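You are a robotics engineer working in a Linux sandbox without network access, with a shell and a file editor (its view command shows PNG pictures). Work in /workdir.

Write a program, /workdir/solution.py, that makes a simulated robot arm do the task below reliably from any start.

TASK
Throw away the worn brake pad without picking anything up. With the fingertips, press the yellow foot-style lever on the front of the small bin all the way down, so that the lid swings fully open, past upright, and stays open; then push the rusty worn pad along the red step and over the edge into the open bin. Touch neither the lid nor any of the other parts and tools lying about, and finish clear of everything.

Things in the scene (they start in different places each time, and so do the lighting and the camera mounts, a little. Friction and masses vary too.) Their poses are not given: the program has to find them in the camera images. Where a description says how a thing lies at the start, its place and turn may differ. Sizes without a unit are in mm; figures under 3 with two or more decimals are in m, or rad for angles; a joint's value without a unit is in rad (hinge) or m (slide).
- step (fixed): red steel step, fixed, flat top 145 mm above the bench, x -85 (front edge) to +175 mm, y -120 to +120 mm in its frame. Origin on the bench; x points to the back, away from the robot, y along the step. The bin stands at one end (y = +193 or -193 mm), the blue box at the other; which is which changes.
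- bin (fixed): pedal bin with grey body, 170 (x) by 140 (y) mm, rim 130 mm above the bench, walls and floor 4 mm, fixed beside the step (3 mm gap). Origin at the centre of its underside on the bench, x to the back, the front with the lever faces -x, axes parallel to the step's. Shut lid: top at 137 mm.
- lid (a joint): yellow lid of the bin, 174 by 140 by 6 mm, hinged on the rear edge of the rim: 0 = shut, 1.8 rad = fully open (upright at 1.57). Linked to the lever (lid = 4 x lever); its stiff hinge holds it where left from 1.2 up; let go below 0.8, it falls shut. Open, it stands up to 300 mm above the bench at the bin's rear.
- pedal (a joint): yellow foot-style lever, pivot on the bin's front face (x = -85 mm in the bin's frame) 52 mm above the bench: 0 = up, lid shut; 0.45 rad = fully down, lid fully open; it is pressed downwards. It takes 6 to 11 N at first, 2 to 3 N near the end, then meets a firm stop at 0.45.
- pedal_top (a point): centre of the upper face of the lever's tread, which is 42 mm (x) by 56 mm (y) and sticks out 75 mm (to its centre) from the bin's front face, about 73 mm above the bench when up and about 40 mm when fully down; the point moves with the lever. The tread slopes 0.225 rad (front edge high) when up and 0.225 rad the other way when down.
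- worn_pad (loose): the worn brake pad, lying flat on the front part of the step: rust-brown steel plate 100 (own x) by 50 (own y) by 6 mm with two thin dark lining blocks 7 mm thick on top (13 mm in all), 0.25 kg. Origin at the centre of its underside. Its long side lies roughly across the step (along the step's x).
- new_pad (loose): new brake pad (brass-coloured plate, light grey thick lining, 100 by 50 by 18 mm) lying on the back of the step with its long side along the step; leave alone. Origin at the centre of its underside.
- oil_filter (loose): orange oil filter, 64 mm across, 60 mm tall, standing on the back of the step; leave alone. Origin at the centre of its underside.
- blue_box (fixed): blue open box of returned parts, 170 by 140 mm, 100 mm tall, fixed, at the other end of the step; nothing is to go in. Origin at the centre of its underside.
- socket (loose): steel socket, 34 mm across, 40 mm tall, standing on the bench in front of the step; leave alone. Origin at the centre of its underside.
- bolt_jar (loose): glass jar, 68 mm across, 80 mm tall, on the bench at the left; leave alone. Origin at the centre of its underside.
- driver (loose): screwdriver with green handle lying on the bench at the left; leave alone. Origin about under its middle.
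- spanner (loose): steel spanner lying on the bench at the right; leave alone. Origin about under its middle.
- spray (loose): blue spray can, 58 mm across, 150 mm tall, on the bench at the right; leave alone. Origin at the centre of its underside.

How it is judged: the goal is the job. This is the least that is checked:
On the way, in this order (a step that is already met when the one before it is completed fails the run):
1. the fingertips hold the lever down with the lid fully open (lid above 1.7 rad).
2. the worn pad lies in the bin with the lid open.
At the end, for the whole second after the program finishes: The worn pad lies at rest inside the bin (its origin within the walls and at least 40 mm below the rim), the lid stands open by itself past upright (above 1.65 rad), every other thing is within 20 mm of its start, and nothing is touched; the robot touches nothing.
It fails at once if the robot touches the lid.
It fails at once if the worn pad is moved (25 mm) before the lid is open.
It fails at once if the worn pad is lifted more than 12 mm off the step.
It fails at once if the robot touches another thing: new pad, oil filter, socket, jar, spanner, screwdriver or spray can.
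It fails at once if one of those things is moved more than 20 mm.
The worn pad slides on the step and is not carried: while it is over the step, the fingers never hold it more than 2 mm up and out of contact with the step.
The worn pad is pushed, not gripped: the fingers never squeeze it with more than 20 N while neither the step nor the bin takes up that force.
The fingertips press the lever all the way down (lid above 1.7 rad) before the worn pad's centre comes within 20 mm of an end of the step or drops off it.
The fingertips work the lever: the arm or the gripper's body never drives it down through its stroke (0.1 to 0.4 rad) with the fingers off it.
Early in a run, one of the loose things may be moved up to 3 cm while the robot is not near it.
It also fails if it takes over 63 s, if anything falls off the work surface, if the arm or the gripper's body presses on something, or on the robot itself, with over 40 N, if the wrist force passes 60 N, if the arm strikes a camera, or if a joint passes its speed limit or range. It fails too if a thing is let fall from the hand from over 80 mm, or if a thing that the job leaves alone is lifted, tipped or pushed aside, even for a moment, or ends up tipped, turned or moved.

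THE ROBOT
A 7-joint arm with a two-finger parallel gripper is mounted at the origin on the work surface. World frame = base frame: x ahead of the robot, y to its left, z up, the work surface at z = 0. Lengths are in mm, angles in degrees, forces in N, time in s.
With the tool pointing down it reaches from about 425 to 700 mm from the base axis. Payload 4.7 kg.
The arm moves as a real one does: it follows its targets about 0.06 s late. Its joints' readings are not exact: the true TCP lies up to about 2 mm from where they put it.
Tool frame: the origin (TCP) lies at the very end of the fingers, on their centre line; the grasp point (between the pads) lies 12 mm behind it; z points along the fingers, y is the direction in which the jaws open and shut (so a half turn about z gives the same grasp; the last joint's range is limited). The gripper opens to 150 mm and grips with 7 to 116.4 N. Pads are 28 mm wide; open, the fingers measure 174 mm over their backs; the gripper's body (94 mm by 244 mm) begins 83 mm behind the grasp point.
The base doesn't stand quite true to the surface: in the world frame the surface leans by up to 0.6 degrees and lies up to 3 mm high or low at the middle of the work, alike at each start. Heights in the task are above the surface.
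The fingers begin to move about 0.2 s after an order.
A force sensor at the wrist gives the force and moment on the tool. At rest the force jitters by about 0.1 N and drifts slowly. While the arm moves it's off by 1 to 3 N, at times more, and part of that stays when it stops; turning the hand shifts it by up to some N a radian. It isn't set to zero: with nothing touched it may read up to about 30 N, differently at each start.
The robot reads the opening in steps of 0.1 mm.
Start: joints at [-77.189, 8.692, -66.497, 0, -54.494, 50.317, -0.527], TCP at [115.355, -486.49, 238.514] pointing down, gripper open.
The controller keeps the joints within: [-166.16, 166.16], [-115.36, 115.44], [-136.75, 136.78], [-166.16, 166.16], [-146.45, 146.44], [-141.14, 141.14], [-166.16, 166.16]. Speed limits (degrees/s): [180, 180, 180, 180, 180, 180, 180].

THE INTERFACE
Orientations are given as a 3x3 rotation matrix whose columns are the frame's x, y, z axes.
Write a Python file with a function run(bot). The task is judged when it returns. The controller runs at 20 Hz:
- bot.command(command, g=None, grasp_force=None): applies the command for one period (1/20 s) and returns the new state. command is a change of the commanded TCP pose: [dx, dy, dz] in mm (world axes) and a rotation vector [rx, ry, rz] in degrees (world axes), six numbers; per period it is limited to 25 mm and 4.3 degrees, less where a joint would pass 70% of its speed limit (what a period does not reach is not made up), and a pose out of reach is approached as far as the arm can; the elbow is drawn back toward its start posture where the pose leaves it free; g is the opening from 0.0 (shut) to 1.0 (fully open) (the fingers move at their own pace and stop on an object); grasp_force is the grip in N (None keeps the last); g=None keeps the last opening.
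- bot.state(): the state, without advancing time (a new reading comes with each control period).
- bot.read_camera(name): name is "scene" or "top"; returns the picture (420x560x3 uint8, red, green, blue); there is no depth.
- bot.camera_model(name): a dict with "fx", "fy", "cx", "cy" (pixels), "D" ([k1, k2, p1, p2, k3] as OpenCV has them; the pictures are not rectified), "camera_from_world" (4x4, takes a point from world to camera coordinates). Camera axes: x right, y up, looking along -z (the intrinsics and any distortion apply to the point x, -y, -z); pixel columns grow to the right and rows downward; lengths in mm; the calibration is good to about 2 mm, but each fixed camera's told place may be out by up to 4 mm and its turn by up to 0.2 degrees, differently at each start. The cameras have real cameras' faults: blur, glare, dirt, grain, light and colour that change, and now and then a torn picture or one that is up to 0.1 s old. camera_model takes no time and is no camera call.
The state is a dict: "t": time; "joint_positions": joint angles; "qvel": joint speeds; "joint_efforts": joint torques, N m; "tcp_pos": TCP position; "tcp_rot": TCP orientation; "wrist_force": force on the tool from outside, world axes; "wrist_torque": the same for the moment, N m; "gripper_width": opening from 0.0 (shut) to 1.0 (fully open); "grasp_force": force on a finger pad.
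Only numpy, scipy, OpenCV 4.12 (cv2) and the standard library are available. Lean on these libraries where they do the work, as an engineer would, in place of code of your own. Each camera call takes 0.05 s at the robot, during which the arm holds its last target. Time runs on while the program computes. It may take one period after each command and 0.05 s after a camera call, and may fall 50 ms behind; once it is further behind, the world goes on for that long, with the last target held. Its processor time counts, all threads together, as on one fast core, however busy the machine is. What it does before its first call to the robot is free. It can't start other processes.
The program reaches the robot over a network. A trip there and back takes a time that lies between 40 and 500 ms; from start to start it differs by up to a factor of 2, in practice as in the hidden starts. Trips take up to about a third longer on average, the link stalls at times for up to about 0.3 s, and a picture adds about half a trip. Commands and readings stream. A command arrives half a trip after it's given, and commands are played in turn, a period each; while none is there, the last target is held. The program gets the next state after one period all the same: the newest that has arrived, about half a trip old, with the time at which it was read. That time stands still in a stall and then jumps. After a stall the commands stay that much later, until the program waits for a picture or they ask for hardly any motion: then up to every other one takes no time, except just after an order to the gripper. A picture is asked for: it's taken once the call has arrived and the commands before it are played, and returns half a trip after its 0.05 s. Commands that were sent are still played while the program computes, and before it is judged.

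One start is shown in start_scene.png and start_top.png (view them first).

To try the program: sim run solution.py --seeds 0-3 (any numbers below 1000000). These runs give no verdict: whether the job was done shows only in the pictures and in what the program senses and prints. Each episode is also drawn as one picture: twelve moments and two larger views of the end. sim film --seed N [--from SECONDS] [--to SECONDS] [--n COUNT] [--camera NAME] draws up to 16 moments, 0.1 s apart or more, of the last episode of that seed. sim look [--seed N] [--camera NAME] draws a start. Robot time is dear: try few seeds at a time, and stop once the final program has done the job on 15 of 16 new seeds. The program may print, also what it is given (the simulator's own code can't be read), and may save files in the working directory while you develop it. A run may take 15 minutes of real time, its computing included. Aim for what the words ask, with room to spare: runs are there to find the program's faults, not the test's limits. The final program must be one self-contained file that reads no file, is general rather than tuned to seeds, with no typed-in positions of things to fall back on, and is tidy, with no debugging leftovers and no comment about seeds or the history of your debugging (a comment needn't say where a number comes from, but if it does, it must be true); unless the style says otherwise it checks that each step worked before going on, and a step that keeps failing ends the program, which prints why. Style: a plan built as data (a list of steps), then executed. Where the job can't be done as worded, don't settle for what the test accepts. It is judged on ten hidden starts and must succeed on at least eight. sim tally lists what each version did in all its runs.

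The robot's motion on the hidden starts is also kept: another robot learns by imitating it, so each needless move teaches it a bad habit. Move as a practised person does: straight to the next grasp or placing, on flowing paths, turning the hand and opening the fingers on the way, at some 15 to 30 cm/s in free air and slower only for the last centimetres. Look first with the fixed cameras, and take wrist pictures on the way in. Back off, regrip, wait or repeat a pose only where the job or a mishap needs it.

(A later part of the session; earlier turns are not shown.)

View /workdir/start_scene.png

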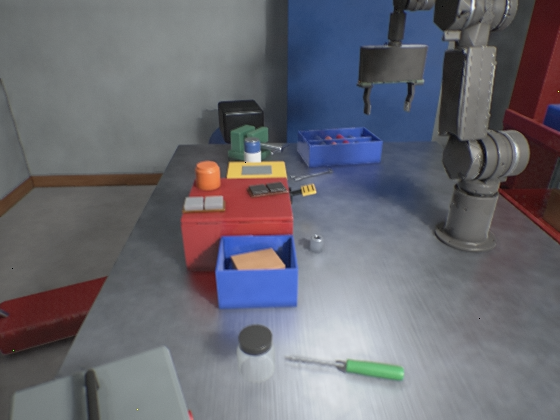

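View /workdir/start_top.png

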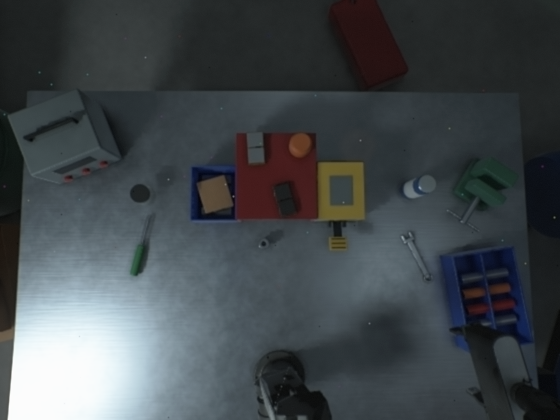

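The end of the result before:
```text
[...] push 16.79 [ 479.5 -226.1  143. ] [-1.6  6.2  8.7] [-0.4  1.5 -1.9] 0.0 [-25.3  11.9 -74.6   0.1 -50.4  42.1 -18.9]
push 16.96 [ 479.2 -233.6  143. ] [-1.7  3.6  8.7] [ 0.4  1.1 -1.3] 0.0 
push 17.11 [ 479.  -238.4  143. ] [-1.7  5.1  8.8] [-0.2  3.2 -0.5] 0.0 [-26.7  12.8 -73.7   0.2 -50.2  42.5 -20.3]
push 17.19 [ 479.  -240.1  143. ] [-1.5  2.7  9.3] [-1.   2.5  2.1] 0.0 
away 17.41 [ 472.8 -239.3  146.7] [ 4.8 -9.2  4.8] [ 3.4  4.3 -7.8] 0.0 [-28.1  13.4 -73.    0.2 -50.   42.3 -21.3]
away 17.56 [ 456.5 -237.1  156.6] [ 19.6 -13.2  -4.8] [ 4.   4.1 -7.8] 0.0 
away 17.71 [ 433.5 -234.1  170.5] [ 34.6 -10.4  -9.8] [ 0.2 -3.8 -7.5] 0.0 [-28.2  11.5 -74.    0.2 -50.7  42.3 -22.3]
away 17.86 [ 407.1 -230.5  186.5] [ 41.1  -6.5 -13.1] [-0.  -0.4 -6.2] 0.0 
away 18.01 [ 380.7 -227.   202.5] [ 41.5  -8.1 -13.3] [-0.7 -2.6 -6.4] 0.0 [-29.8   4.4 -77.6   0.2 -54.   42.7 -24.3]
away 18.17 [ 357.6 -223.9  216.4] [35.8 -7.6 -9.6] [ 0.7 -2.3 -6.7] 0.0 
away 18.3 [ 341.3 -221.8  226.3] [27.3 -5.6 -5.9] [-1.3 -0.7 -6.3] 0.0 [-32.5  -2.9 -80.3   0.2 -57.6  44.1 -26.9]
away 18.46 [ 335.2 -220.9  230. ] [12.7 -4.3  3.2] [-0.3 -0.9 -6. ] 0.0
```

View /workdir/pics/film_2_2.png

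```bash
cd /workdir; python3 -c "
import pickle,numpy as np,cv2
L,P,*_=pickle.load(open('data/probe.pkl','rb'))
f=lambda k:[cv2.resize(P[k+'_top'][110:320,200:450,::-1],None,fx=2,fy=2,interpolation=cv2.INTER_CUBIC),cv2.resize(P[k+'_scene'][60:270,180:430,::-1],None,fx=2,fy=2,interpolation=cv2.INTER_CUBIC)]
cv2.imwrite('m.png',np.hstack([np.vstack(f(k)) for k in ('down','up','behind','end')]))"
```

View /workdir/m.png

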